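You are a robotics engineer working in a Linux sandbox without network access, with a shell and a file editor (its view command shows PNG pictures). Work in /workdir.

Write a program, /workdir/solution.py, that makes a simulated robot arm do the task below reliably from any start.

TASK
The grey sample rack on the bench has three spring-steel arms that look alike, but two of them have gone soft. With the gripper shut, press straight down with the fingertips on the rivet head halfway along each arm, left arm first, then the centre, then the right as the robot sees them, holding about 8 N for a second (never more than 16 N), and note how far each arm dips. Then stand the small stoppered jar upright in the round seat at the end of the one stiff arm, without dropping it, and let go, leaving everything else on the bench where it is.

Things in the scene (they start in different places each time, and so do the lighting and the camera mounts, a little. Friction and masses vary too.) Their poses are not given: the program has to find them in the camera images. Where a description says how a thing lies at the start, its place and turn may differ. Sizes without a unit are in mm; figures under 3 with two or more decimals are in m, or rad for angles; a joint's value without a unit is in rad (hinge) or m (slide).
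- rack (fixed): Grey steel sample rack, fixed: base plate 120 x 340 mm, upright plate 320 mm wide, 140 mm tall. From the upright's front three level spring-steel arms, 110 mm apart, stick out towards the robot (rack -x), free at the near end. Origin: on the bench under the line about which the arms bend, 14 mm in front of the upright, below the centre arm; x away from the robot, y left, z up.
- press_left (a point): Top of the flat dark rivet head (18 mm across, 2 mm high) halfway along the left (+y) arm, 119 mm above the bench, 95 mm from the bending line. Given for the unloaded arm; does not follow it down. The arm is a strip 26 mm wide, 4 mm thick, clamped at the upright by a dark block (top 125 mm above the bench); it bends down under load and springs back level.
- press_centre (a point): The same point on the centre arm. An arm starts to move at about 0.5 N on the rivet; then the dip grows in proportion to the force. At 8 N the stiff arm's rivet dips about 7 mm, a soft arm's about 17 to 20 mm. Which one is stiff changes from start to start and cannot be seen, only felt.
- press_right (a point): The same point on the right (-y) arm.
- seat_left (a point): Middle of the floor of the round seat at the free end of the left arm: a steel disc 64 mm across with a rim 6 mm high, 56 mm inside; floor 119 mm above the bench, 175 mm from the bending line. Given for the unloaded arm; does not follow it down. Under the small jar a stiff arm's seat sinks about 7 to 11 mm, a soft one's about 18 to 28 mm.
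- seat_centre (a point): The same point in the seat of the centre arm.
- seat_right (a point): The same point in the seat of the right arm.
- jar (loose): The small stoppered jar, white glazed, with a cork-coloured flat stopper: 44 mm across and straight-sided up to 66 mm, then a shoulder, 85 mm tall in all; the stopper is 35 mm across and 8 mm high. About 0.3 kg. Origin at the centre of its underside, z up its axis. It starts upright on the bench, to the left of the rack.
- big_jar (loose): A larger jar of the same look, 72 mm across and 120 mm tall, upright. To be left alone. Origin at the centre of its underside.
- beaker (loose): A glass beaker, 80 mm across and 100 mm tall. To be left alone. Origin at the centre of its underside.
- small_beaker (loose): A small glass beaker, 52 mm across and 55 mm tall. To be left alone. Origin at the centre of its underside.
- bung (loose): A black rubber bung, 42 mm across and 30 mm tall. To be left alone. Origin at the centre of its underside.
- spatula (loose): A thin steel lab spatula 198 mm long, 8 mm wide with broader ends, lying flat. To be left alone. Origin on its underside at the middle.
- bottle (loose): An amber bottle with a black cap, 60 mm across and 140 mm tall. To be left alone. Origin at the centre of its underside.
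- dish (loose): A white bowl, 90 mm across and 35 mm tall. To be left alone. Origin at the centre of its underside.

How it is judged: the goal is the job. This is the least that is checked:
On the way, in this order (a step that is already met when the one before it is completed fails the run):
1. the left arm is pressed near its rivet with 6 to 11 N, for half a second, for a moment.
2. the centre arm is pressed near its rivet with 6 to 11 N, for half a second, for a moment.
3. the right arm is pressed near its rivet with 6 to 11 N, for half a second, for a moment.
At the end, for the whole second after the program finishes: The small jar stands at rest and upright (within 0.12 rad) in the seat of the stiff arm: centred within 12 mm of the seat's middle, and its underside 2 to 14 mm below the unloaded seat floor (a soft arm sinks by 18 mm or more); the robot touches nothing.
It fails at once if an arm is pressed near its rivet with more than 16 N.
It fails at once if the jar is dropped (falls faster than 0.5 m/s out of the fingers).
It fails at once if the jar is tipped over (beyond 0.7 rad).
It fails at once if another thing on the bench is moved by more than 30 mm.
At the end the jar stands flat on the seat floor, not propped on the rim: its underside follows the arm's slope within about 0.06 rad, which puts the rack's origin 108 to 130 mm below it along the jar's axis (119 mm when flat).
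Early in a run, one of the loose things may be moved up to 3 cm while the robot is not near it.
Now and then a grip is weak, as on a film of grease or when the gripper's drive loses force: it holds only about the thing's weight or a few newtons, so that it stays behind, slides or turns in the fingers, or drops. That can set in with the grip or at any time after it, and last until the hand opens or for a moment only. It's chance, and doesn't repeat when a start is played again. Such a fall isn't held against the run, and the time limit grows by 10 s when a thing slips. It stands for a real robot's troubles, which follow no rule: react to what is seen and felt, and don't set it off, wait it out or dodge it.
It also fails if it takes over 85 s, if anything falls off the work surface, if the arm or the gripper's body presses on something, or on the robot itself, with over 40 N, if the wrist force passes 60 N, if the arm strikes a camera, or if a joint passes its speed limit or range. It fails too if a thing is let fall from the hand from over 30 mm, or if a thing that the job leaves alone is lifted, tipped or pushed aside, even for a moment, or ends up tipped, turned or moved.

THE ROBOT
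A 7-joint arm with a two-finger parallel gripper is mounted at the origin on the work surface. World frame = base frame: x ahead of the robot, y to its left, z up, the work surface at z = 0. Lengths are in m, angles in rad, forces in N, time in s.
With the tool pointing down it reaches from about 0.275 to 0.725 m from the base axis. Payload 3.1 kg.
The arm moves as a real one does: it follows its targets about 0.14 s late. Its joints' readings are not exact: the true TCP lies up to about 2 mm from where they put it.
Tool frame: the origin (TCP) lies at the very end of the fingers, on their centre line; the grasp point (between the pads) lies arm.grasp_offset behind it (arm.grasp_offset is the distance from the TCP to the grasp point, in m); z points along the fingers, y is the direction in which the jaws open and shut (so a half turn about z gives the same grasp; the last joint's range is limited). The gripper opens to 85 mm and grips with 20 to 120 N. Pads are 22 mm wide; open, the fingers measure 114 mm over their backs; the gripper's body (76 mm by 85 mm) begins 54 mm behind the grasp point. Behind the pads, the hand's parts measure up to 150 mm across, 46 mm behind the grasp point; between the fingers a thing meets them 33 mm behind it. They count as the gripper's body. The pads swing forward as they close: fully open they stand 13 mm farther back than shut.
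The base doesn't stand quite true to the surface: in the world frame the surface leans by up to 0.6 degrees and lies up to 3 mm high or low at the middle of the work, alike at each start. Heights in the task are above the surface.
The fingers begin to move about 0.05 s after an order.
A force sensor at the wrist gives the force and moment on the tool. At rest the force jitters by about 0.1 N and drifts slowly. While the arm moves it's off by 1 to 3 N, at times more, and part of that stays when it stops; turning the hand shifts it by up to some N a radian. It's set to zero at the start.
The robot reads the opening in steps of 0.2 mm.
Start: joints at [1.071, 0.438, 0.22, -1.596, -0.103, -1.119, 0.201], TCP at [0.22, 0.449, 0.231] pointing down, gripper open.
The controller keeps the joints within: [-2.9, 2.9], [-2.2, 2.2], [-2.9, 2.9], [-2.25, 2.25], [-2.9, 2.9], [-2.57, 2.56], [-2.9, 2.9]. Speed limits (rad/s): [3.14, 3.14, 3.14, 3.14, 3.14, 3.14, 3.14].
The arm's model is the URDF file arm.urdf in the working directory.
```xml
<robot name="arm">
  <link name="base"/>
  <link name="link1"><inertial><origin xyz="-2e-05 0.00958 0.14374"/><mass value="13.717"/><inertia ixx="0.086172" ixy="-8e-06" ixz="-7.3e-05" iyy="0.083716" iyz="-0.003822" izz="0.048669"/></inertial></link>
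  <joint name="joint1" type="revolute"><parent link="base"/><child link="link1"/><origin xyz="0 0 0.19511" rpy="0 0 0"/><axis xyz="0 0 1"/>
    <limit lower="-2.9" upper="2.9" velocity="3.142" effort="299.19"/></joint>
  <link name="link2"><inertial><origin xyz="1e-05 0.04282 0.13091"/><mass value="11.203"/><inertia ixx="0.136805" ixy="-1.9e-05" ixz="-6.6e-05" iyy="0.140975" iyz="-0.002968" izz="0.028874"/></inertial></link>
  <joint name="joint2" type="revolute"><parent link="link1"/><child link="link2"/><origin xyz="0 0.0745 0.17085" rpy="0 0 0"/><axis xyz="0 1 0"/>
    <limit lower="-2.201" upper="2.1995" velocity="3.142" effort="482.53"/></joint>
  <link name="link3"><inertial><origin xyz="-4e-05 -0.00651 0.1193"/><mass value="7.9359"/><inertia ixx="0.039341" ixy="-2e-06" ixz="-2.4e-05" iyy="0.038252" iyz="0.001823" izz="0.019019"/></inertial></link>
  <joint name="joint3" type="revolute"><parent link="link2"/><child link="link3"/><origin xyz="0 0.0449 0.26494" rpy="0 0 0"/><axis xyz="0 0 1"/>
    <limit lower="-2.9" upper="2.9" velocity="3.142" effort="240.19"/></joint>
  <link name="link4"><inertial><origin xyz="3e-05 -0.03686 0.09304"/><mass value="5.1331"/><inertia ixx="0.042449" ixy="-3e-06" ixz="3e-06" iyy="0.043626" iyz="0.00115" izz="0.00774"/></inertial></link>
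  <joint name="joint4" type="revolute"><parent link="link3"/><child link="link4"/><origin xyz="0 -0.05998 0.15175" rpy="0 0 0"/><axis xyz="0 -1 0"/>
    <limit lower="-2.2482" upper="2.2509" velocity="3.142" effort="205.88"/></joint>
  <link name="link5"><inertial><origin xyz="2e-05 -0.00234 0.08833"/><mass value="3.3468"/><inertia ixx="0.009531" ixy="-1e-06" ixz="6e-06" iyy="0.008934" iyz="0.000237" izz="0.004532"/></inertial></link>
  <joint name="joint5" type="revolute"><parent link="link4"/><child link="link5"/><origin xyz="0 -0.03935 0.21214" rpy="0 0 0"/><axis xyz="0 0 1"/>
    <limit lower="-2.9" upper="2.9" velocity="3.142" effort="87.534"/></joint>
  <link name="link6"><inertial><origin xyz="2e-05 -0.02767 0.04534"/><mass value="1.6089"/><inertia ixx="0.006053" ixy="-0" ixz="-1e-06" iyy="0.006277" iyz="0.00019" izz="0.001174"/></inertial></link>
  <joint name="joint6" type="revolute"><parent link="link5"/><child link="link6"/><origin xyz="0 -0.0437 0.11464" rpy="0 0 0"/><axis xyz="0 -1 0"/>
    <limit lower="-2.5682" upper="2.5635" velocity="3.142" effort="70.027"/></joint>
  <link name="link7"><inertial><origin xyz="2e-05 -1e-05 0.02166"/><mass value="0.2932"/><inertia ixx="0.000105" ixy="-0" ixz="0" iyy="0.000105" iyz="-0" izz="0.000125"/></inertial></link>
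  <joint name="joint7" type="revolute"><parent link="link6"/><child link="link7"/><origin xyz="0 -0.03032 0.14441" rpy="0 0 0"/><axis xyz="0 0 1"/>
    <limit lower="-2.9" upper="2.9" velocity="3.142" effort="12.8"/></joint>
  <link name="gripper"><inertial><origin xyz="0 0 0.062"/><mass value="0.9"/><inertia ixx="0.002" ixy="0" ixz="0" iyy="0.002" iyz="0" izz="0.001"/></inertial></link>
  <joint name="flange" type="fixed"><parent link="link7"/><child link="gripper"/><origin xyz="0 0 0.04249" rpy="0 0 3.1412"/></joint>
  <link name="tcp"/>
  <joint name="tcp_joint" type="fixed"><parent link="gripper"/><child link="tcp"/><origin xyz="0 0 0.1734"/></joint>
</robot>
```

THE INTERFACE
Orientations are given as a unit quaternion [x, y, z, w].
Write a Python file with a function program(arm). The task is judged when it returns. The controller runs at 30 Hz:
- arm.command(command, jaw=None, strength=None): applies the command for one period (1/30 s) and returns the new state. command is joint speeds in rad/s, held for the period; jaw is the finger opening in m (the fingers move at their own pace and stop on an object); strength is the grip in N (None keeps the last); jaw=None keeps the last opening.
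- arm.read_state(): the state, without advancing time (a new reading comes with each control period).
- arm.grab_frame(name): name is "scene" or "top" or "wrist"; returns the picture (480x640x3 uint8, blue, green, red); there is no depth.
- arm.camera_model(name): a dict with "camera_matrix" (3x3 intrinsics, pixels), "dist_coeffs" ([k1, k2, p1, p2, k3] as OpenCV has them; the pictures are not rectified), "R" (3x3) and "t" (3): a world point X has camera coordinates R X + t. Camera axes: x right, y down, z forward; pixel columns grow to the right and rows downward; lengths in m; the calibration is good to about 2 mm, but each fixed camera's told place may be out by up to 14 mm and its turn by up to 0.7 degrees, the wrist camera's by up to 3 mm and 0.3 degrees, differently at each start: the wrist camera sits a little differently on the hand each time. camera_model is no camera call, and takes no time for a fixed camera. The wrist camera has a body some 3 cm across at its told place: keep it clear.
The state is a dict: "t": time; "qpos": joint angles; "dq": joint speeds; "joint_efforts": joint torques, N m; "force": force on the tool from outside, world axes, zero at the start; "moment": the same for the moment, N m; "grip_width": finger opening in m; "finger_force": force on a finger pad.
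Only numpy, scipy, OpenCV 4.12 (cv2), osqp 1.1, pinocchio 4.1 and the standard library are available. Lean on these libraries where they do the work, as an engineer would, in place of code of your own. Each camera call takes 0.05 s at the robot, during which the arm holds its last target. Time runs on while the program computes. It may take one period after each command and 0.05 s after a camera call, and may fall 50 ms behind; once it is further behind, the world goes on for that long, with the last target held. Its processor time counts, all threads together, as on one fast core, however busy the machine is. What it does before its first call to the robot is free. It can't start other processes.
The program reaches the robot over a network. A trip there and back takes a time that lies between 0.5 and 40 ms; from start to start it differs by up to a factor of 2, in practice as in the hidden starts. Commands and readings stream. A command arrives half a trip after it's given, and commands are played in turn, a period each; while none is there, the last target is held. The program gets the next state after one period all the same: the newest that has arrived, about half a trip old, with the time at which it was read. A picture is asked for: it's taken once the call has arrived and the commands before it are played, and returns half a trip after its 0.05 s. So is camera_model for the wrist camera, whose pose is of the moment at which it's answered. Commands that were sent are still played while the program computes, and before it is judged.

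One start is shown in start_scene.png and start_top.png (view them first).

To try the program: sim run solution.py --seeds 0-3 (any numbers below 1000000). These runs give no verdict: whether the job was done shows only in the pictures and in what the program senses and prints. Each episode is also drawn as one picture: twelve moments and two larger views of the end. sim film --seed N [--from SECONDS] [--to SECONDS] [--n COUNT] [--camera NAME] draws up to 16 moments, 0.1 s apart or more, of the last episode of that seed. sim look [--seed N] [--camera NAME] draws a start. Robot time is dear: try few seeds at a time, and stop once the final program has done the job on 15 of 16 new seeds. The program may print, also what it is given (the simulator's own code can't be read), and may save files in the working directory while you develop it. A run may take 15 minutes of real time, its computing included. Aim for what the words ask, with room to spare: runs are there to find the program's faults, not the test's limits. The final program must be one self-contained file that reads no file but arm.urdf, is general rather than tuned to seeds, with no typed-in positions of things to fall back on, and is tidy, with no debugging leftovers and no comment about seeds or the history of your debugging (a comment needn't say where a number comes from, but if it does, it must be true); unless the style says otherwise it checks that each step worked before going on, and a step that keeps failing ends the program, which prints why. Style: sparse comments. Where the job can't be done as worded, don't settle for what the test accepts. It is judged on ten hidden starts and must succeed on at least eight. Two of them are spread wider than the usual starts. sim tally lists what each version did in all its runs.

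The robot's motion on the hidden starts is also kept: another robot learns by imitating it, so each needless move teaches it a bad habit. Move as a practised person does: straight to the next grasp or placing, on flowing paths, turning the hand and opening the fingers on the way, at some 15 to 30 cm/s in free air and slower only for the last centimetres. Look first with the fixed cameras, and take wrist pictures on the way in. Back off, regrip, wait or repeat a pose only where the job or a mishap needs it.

View /workdir/start_scene.png

View /workdir/start_top.png

```bash
cd /workdir; ls -la; sim --help; sim run --help; sim look --help; sim film --help; nproc; python --version
```

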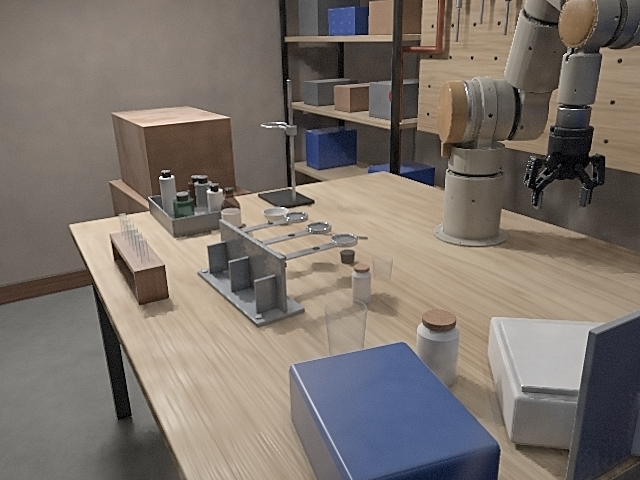

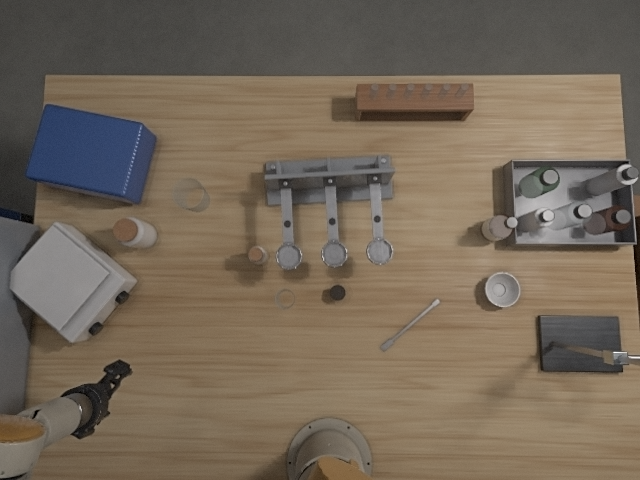

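```text
total 832
drwxr-xr-x  3 agent agent   4096 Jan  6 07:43 .
drwxr-xr-x 23 root  root    4096 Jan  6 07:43 ..
-rw-r--r--  1 agent agent   3505 Jan  1  1970 arm.urdf
drwxr-xr-x  2 agent agent   4096 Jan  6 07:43 pics
-rw-r--r--  1 agent agent 457728 Jan  1  1970 start_scene.png
-rw-r--r--  1 agent agent 374368 Jan  1  1970 start_top.png
usage: sim [-h] {run,look,film,tally} ...

positional arguments:
  {run,look,film,tally}

options:
  -h, --help            show this help message and exit
usage: sim run [-h] [--seeds SEEDS] [--film] program

positional arguments:
  program

options:
  -h, --help     show this help message and exit
  --seeds SEEDS
  --film
usage: sim look [-h] [--seed SEED] [--camera CAMERA]

options:
  -h, --help       show this help message and exit
  --seed SEED
  --camera CAMERA
usage: sim film [-h] [--seed SEED] [--from START] [--to STOP] [--n N]
                [--camera CAMERA]

options:
  -h, --help       show this help message and exit
  --seed SEED
  --from START
  --to STOP
  --n N
  --camera CAMERA
4
Python 3.13.15
```

```bash
cd /workdir; for s in 0 1 2 3 4 5; do sim look --seed $s --camera top; done; sim look --seed 0 --camera wrist; sim look --seed 0; ls pics; sim tally
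```

```text
picture: /workdir/pics/look_1.png
picture: /workdir/pics/look_2.png
picture: /workdir/pics/look_3.png
picture: /workdir/pics/look_4.png
picture: /workdir/pics/look_5.png
picture: /workdir/pics/look_6.png
picture: /workdir/pics/look_7.png
picture: /workdir/pics/look_8.png
look_1.png
look_2.png
look_3.png
look_4.png
look_5.png
look_6.png
look_7.png
look_8.png
no runs yet
```

```bash
cd /workdir; python -c "
import cv2,numpy as np
im=[cv2.imread(f'pics/look_{i}.png') for i in range(1,9)]
print([i.shape for i in im])
cv2.imwrite('m.png',np.vstack([np.hstack(im[0:3]),np.hstack(im[3:6])]))
"
```

View /workdir/m.png

View /workdir/pics/look_7.png

View /workdir/pics/look_8.png

```text
[(480, 640, 3), (480, 640, 3), (480, 640, 3), (480, 640, 3), (480, 640, 3), (480, 640, 3), (480, 640, 3), (480, 640, 3)]
```

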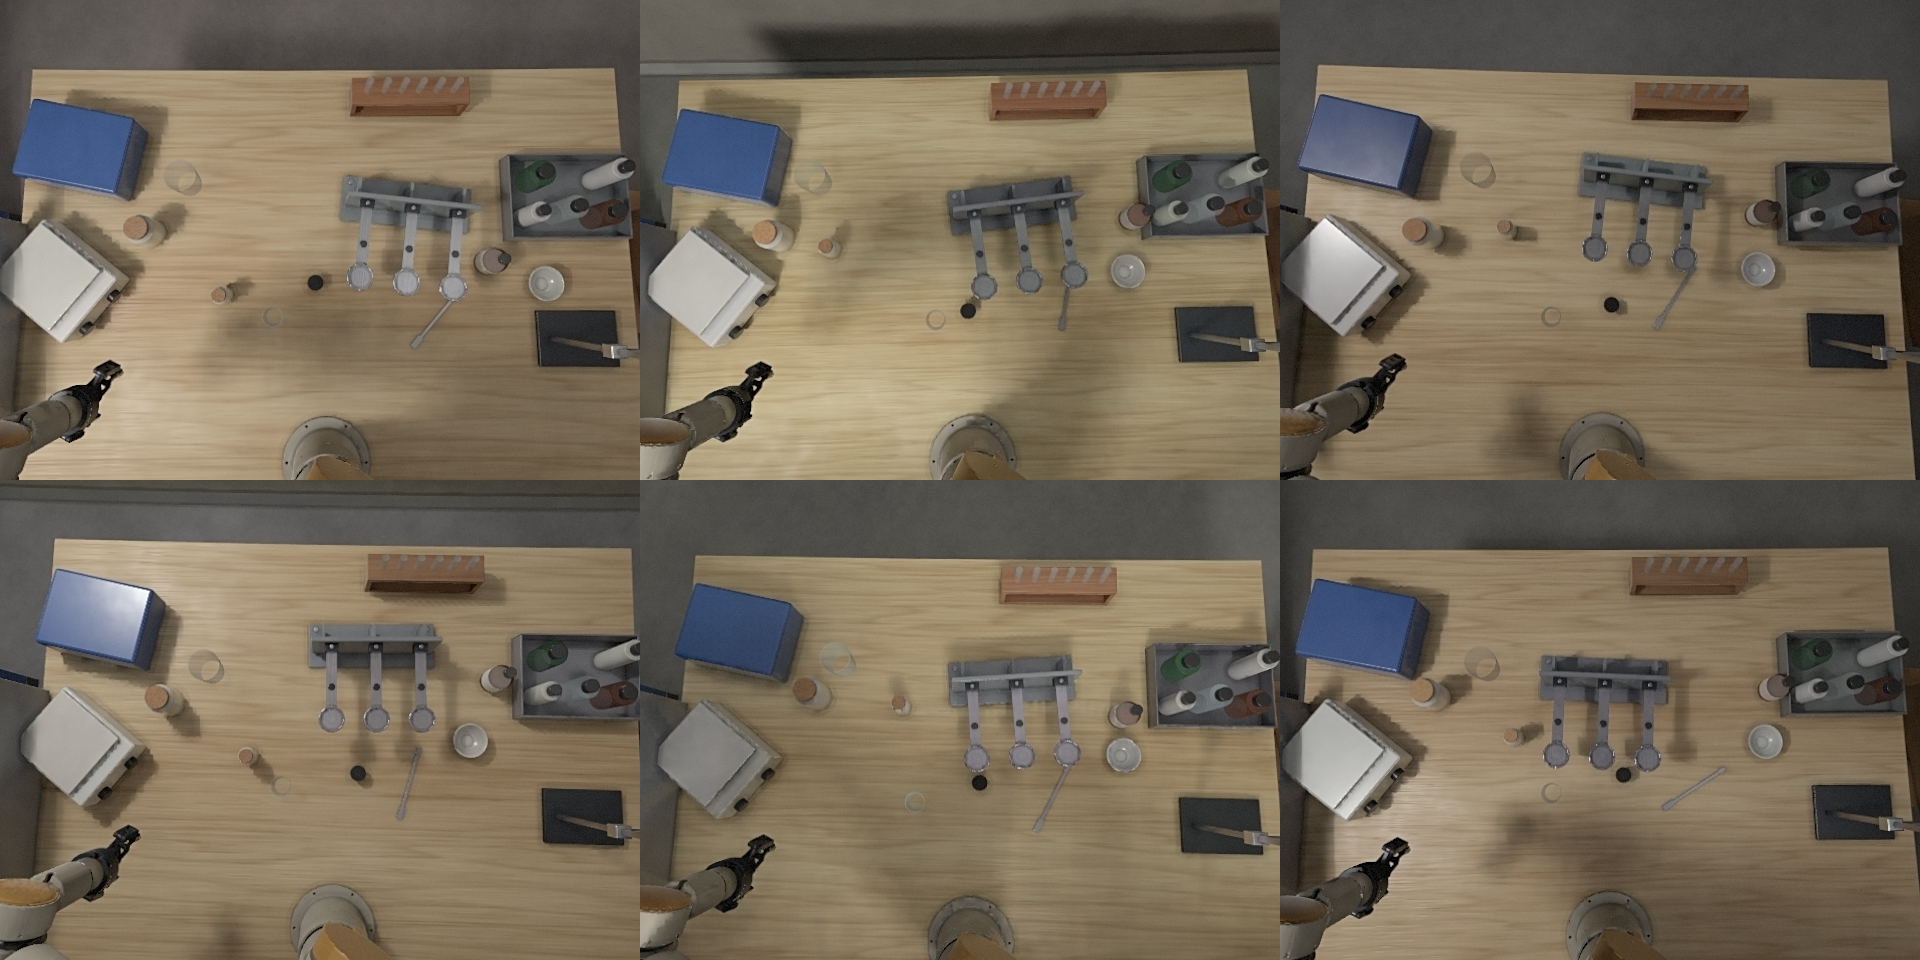

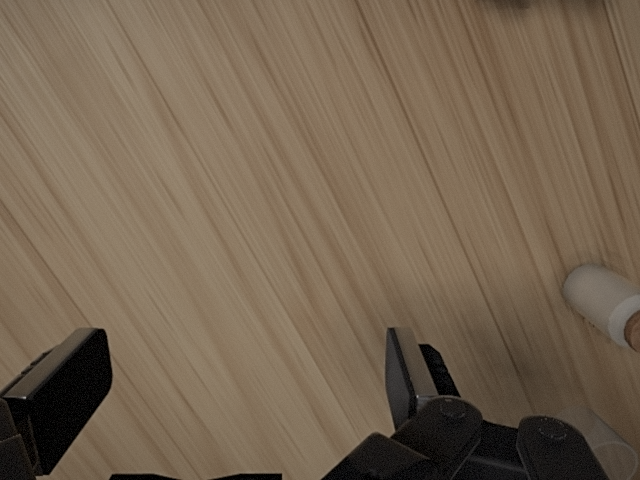

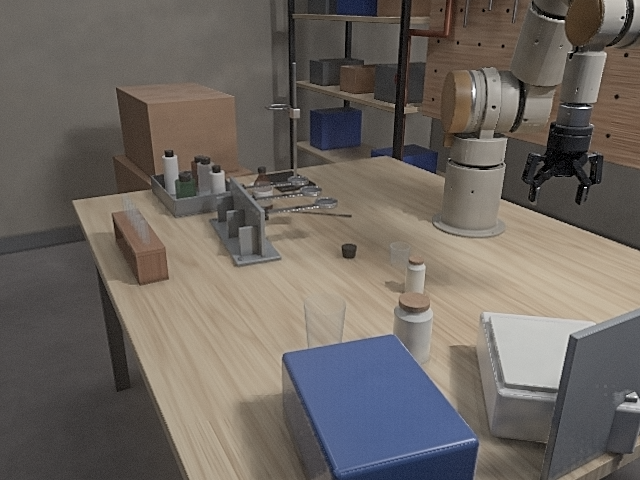

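```bash
cd /workdir; mkdir -p dev data; cat > dev/probe.py <<'E'
import numpy as np, pickle, time
def program(arm):
    np.set_printoptions(precision=4,suppress=True)
    s=arm.read_state(); print(s); print(arm.grasp_offset, [a for a in dir(arm) if not a.startswith('_')])
    d={'s':s}
    for n in ('top','scene','wrist'):
        d[n]=(arm.grab_frame(n),arm.camera_model(n)); print(n,d[n][1],arm.read_state()['t'])
        m=d[n][1]; print('pos',-np.array(m['R']).T@np.array(m['t']))
    pickle.dump(d,open(f'data/probe_{time.time_ns()}.pkl','wb'))
E
sim run dev/probe.py --seeds 0-1; ls data pics
```

```text
seed 0: ran (1.46 s)
  peaks (forces smoothed over 0.04 s; joint_speed as a share of its limit): {'wrist_N': 0.23, 'joint_speed': 0.0}
  printed:
    {'t': 0.0, 'qpos': array([ 1.0714,  0.438 ,  0.2206, -1.6017, -0.1017, -1.1194,  0.2013]), 'dq': array([-0.0055, -0.0019, -0.0048, -0.0003,  0.0002,  0.003 ,  0.0002]), 'joint_efforts': array([ -0.2835, -87.8849,  -3.3806,  20.9386,  -1.8583,  -0.0193,
             0.0256]), 'force': array([0., 0., 0.]), 'moment': array([-0.004 , -0.0026, -0.006 ]), 'finger_force': 0.0, 'grip_width': 0.085383}
    0.0187 ['IKError', 'camera_model', 'command', 'grab_frame', 'grasp_offset', 'read_state']
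    top {'camera_matrix': array([[465.0848,   0.    , 316.6172],
           [  0.    , 465.0848, 234.0279],
           [  0.    ,   0.    ,   1.    ]]), 'dist_coeffs': array([0.0263, 0.    , 0.    , 0.    , 0.    ]), 'R': array([[-0.013 , -0.9999, -0.0002],
           [-0.9929,  0.0129, -0.1181],
           [ 0.1181, -0.0014, -0.993 ]]), 't': array([0.0299, 0.5739, 1.1705])} 0.05
    pos [0.432  0.0241 1.2301]
    scene {'camera_matrix': array([[546.2172,   0.    , 314.2068],
           [  0.    , 546.2172, 237.0164],
           [  0.    ,   0.    ,   1.    ]]), 'dist_coeffs': array([0.0431, 0.    , 0.    , 0.    , 0.    ]), 'R': array([[-0.8751,  0.4836,  0.018 ],
           [ 0.176 ,  0.3527, -0.9191],
           [-0.4508, -0.8011, -0.3937]]), 't': array([ 0.4539, -0.0308,  1.6679])} 0.1083
    pos [1.1546 1.1275 0.6202]
    wrist {'camera_matrix': array([[465.5655,   0.    , 321.7746],
           [  0.    , 465.5655, 241.1189],
           [  0.    ,   0.    ,   1.    ]]), 'dist_coeffs': array([-0.0038,  0.    ,  0.    ,  0.    ,  0.    ]), 'R': array([[ 0.8985, -0.439 , -0.0002],
           [-0.4196, -0.859 ,  0.2933],
           [-0.1289, -0.2634, -0.956 ]]), 't': array([-0.0231,  0.4382,  0.5233])} 0.1583
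    pos [0.2721 0.5041 0.3718]
seed 1: ran (1.47 s)
  peaks (forces smoothed over 0.04 s; joint_speed as a share of its limit): {'wrist_N': 0.23, 'joint_speed': 0.0}
  printed:
    {'t': 0.0, 'qpos': array([ 1.0714,  0.438 ,  0.2206, -1.6017, -0.1017, -1.1194,  0.2013]), 'dq': array([-0.0052, -0.0011, -0.0007,  0.0015,  0.0004,  0.0014,  0.0008]), 'joint_efforts': array([ -0.2798, -87.8572,  -3.3672,  20.9716,  -1.8336,  -0.0086,
             0.0252]), 'force': array([0., 0., 0.]), 'moment': array([ 0.0059, -0.0135,  0.004 ]), 'finger_force': 0.0, 'grip_width': 0.085383}
    0.0187 ['IKError', 'camera_model', 'command', 'grab_frame', 'grasp_offset', 'read_state']
    top {'camera_matrix': array([[465.0848,   0.    , 316.6172],
           [  0.    , 465.0848, 234.0279],
           [  0.    ,   0.    ,   1.    ]]), 'dist_coeffs': array([0.0263, 0.    , 0.    , 0.    , 0.    ]), 'R': array([[-0.0198, -0.9998, -0.0101],
           [-0.9916,  0.0209, -0.1278],
           [ 0.1279,  0.0075, -0.9918]]), 't': array([0.0582, 0.5595, 1.1826])} 0.05
    pos [0.4047 0.0376 1.2449]
    scene {'camera_matrix': array([[546.2172,   0.    , 314.2068],
           [  0.    , 546.2172, 237.0164],
           [  0.    ,   0.    ,   1.    ]]), 'dist_coeffs': array([0.0431, 0.    , 0.    , 0.    , 0.    ]), 'R': array([[-0.8712,  0.4908,  0.0111],
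           [ 0.178 ,  0.3369, -0.9246],
           [-0.4575, -0.8035, -0.3809]]), 't': array([ 0.4609, -0.0493,  1.6403])} 0.1083
    pos [1.1607 1.1084 0.5741]
    wrist {'camera_matrix': array([[465.5655,   0.    , 321.7746],
           [  0.    , 465.5655, 241.1189],
           [  0.    ,   0.    ,   1.    ]]), 'dist_coeffs': array([-0.0038,  0.    ,  0.    ,  0.    ,  0.    ]), 'R': array([[ 0.8985, -0.439 , -0.0002],
           [-0.4196, -0.859 ,  0.2933],
           [-0.1289, -0.2634, -0.956 ]]), 't': array([-0.0231,  0.4382,  0.5234])} 0.1667
    pos [0.2721 0.5041 0.3718]
2 run
data:
probe_1799221542243447106.pkl
probe_1799221542288794218.pkl

pics:
look_1.png
look_2.png
look_3.png
look_4.png
look_5.png
look_6.png
look_7.png
look_8.png
```

```bash
cd /workdir; cat > dev/kin.py <<'E'
import pinocchio as pin, numpy as np, pickle, glob, cv2
np.set_printoptions(precision=4,suppress=True)
m=pin.buildModelFromUrdf('arm.urdf'); D=m.createData(); f=m.getFrameId('tcp')
def fk(q):
    pin.framesForwardKinematics(m,D,np.array(q)); return D.oMf[f].copy()
if __name__=='__main__':
  for fn in sorted(glob.glob('data/probe*')):
    d=pickle.load(open(fn,'rb'))
    T=fk(d['s']['qpos']); print(T)
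    c=d['wrist'][1]; C=pin.SE3(c['R'],c['t']).inverse()
    print('cam in tool',T.inverse()*C)
    for i in range(1,8): print(i,D.oMi[i].translation)
  d=pickle.load(open(sorted(glob.glob('data/probe*'))[0],'rb'))
  cv2.imwrite('m.png',cv2.resize(d['top'][0][140:340,190:520],None,fx=4,fy=4,interpolation=cv2.INTER_CUBIC))
E
python dev/kin.py
```

View /workdir/m.png

```text
  R =
    0.439324     0.898323   -0.0031744
    0.898308    -0.439335  -0.00530426
 -0.00615956 -0.000521304    -0.999981
  p = 0.218239  0.44653 0.229381

cam in tool   R =
  0.00040056    -0.957821    -0.287366
           1   0.00030452  0.000378907
-0.000275416    -0.287366     0.957821
  p = 0.0744946 0.0230425 -0.142932

1 [0.     0.     0.1951]
2 [-0.0654  0.0357  0.366 ]
3 [-0.051   0.1558  0.6059]
4 [0.0369 0.1947 0.7378]
5 [0.122  0.3675 0.6404]
6 [0.19   0.4561 0.5897]
7 [0.2189 0.4477 0.4453]
  R =
    0.439329     0.898321   -0.0031751
    0.898305     -0.43934  -0.00530625
 -0.00616167 -0.000521018    -0.999981
  p = 0.218239  0.44653 0.229383

cam in tool   R =
 0.000406247    -0.957821    -0.287364
           1  0.000310039  0.000380301
-0.000275166    -0.287364     0.957821
  p = 0.0744948  0.023041 -0.142926

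1 [0.     0.     0.1951]
2 [-0.0654  0.0357  0.366 ]
3 [-0.051   0.1558  0.6059]
4 [0.0369 0.1947 0.7378]
5 [0.122  0.3675 0.6404]
6 [0.19   0.4561 0.5897]
7 [0.2189 0.4477 0.4453]
```

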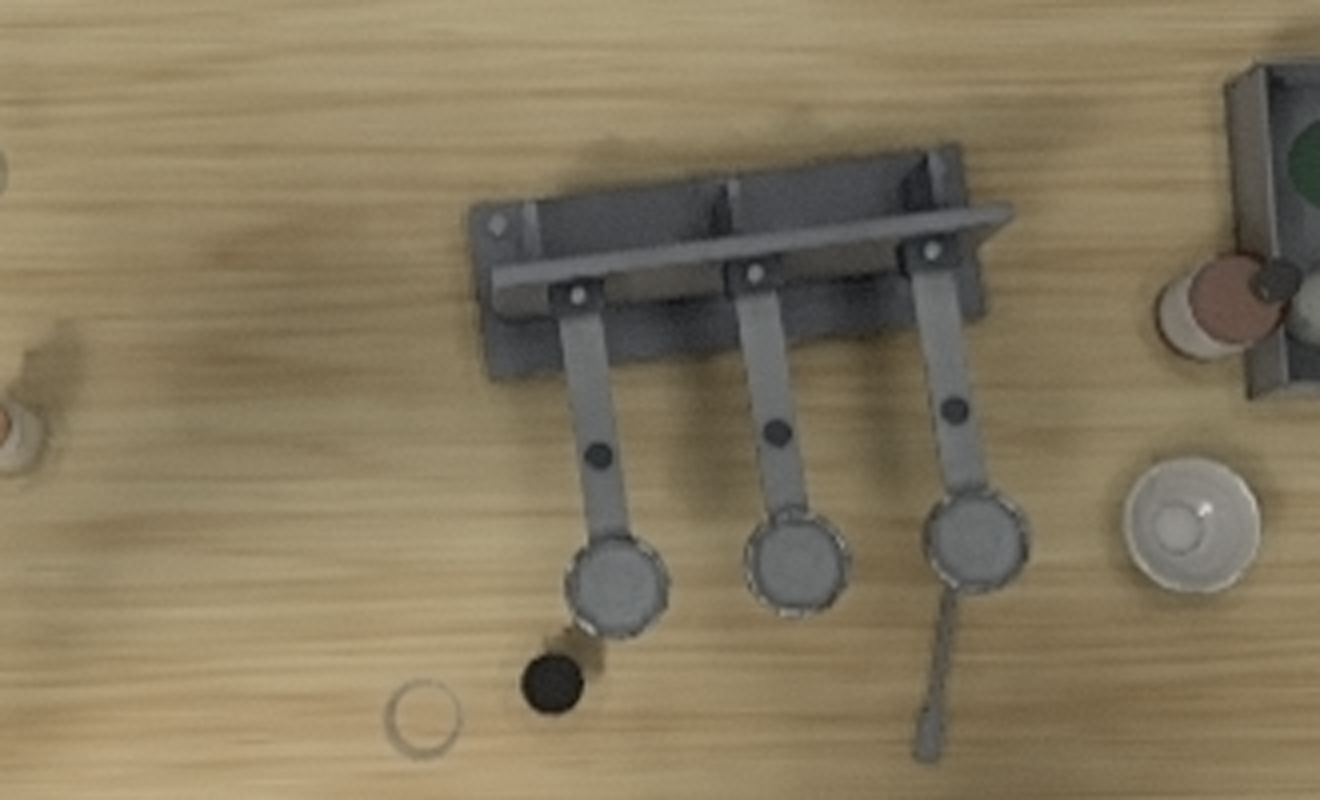

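```bash
cd /workdir; mkdir -p looks; time (for s in $(seq 0 59); do p=$(sim look --seed $s --camera top | awk '{print $2}'); mv $p looks/top_$s.png; done); python -c "
import cv2,numpy as np
for k in range(2):
  im=[cv2.imread(f'looks/top_{i}.png')[130:350,100:480] for i in range(30*k,30*k+30)]
  cv2.imwrite(f'm{k}.png',np.vstack([np.hstack(im[5*r:5*r+5]) for r in range(6)]))
"
```

View /workdir/m0.png

View /workdir/m1.png

```text

real	2m25.563s
user	0m1.706s
sys	0m0.511s
```

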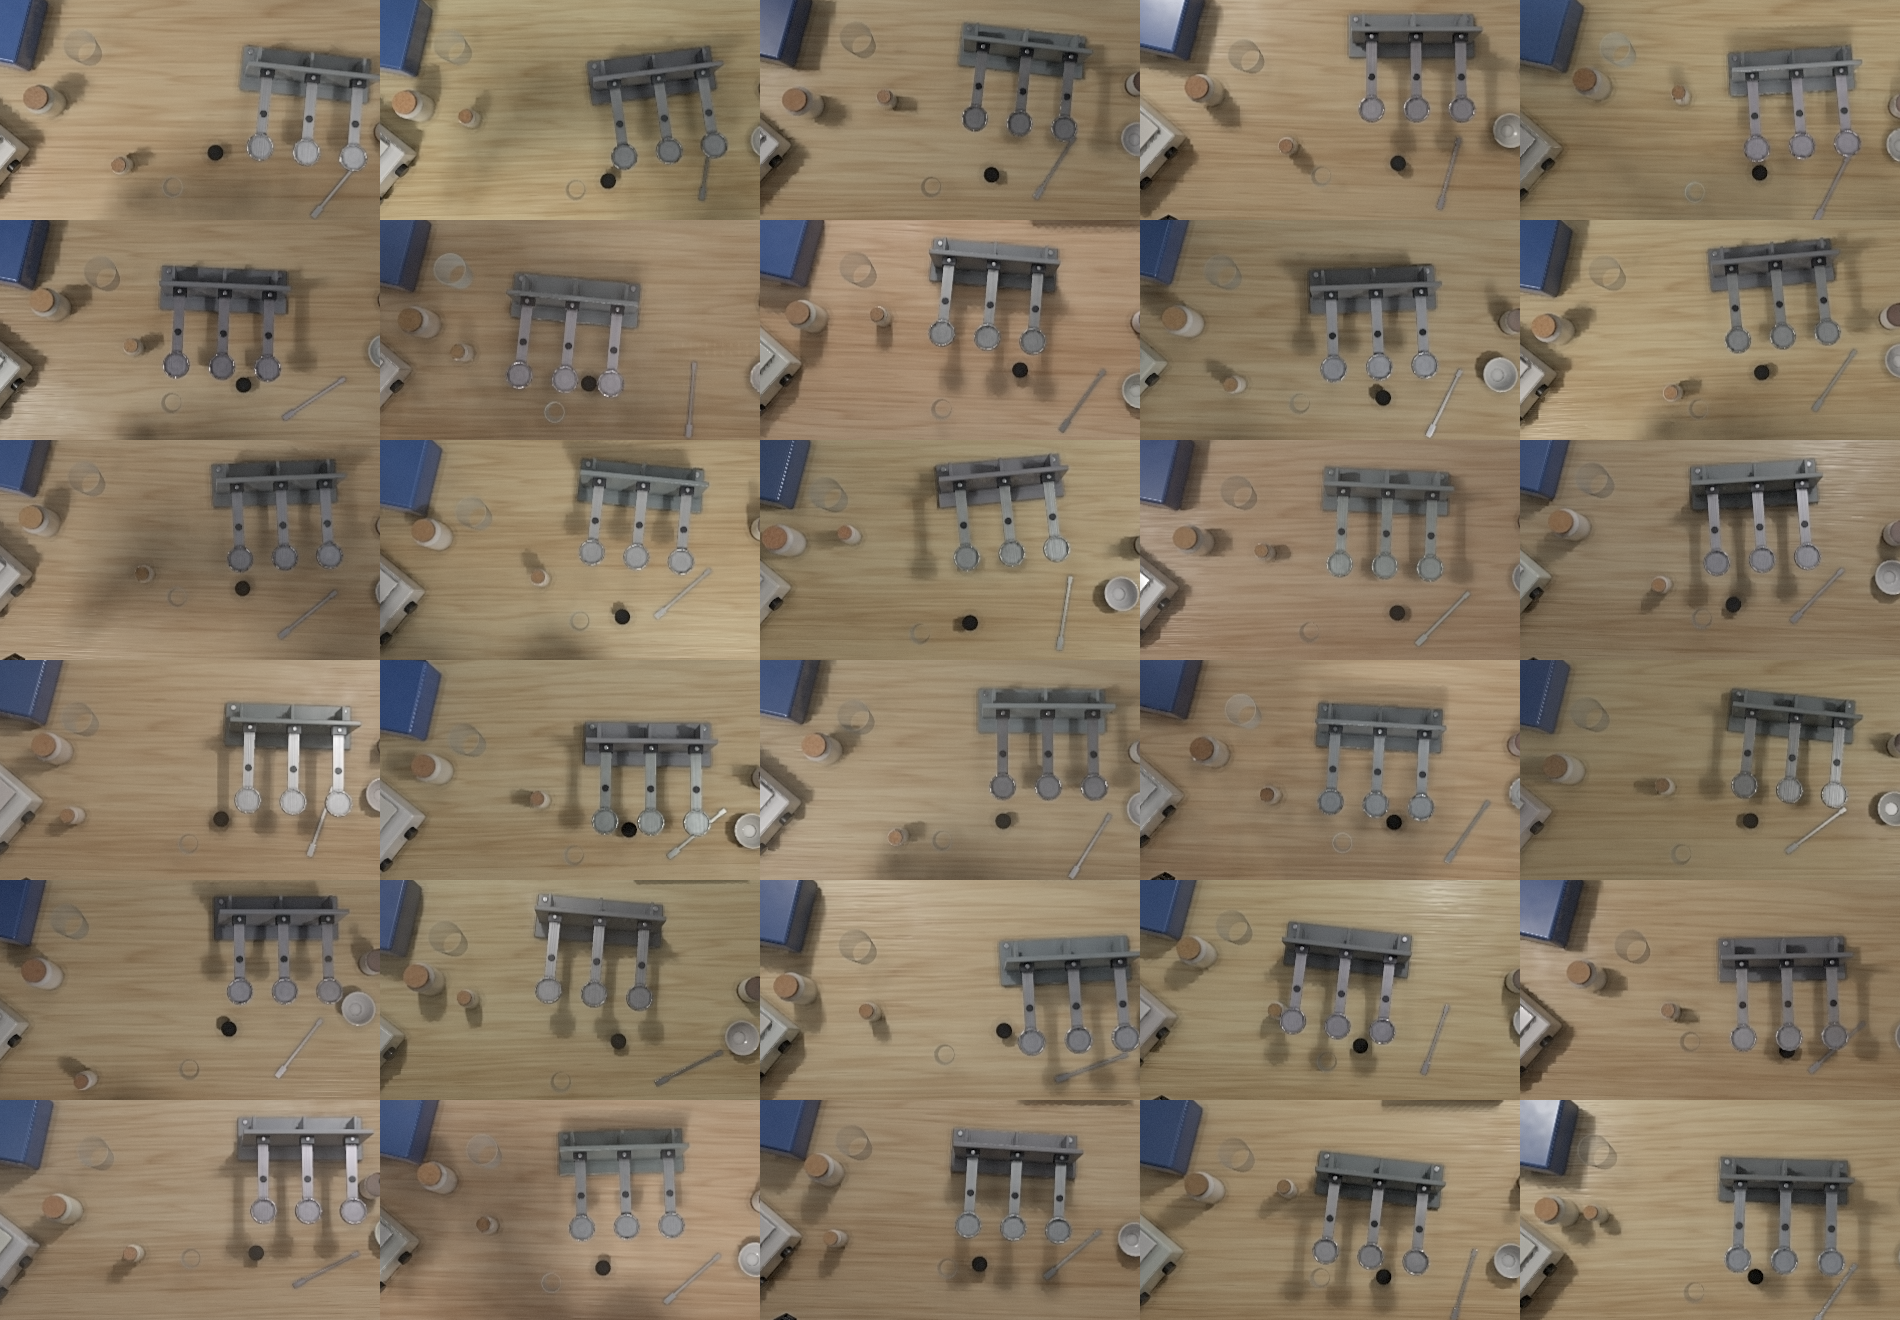

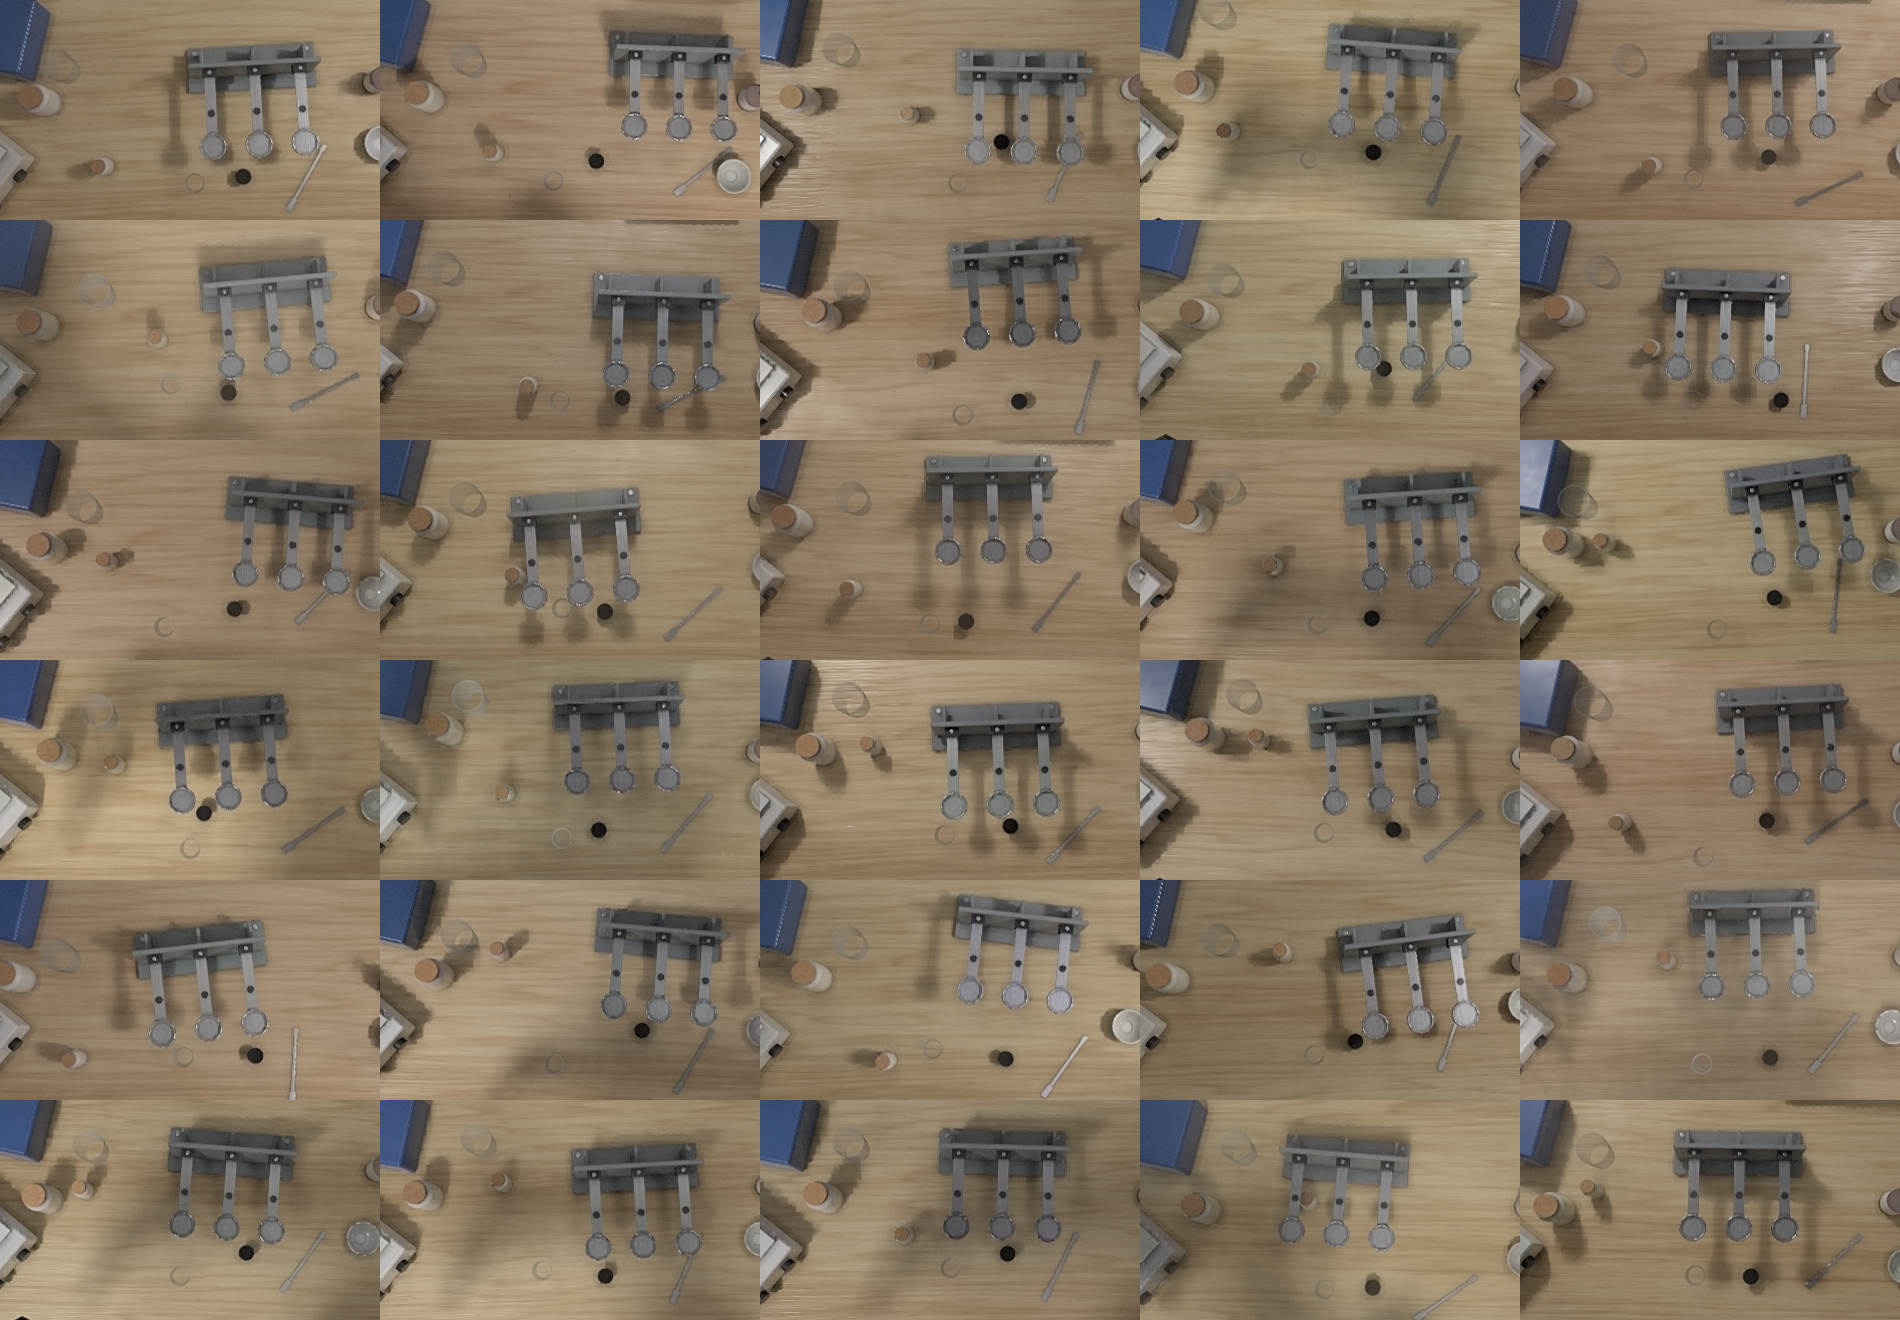

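```bash
cd /workdir; for s in 23 41 58 39 29 55; do p=$(sim look --seed $s --camera scene | awk '{print $2}'); mv $p looks/scene_$s.png; done; python -c "
import cv2,numpy as np
R=lambda i:cv2.resize(i,None,fx=2.4,fy=2.4,interpolation=cv2.INTER_CUBIC)
L=[np.hstack([R(cv2.imread(f'looks/top_{i}.png')[150:330,120:340]),R(cv2.imread(f'looks/scene_{i}.png')[190:370,260:440])]) for i in (23,41,58,39,29,55)]
cv2.imwrite('m.png',np.vstack([np.hstack(L[2*r:2*r+2]) for r in range(3)]))
"
```

View /workdir/m.png

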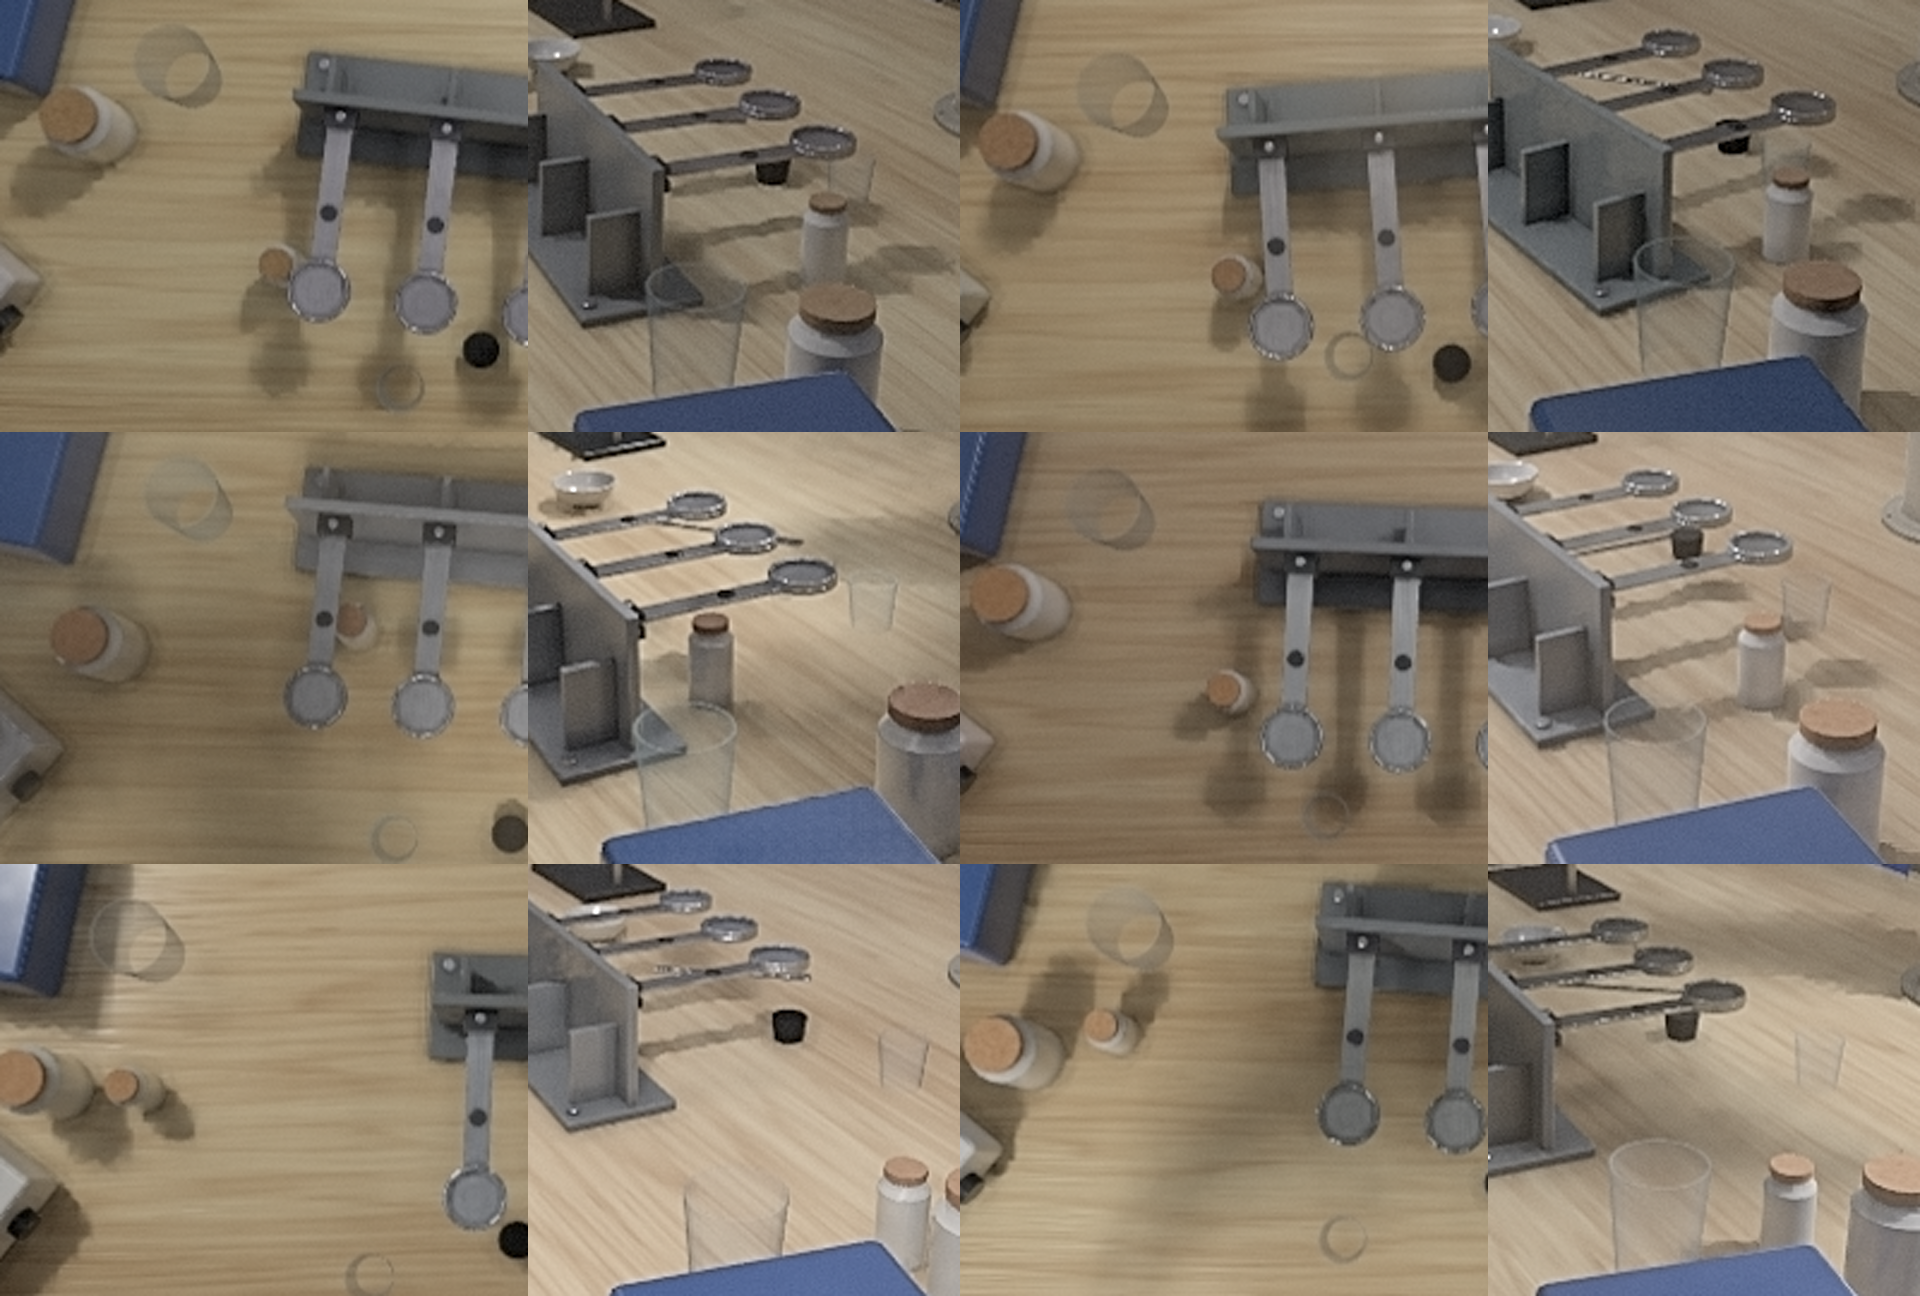

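```bash
cd /workdir; cat > dev/feat.py <<'E'
import cv2,numpy as np
rows=[]
for i in (6,13,27,35,58,42):
    im=cv2.imread(f'looks/top_{i}.png')[130:340,100:400]
    f=np.log(cv2.GaussianBlur(im,(0,0),0.7).astype(np.float32)+8)
    rg=f[...,2]-f[...,1]; rb=f[...,2]-f[...,0]; gb=f[...,1]-f[...,0]
    g=lambda a,lo,hi:cv2.cvtColor(np.uint8(np.clip((a-lo)/(hi-lo),0,1)*255),cv2.COLOR_GRAY2BGR)
    rows.append(np.hstack([im,g(rg,-.05,.5),g(rb,-.1,.9),g(gb,-.1,.6),g(f[...,0],3.5,5.3)]))
cv2.imwrite('m.png',cv2.resize(np.vstack(rows),None,fx=1.25,fy=1.25))
E
python dev/feat.py
```

View /workdir/m.png

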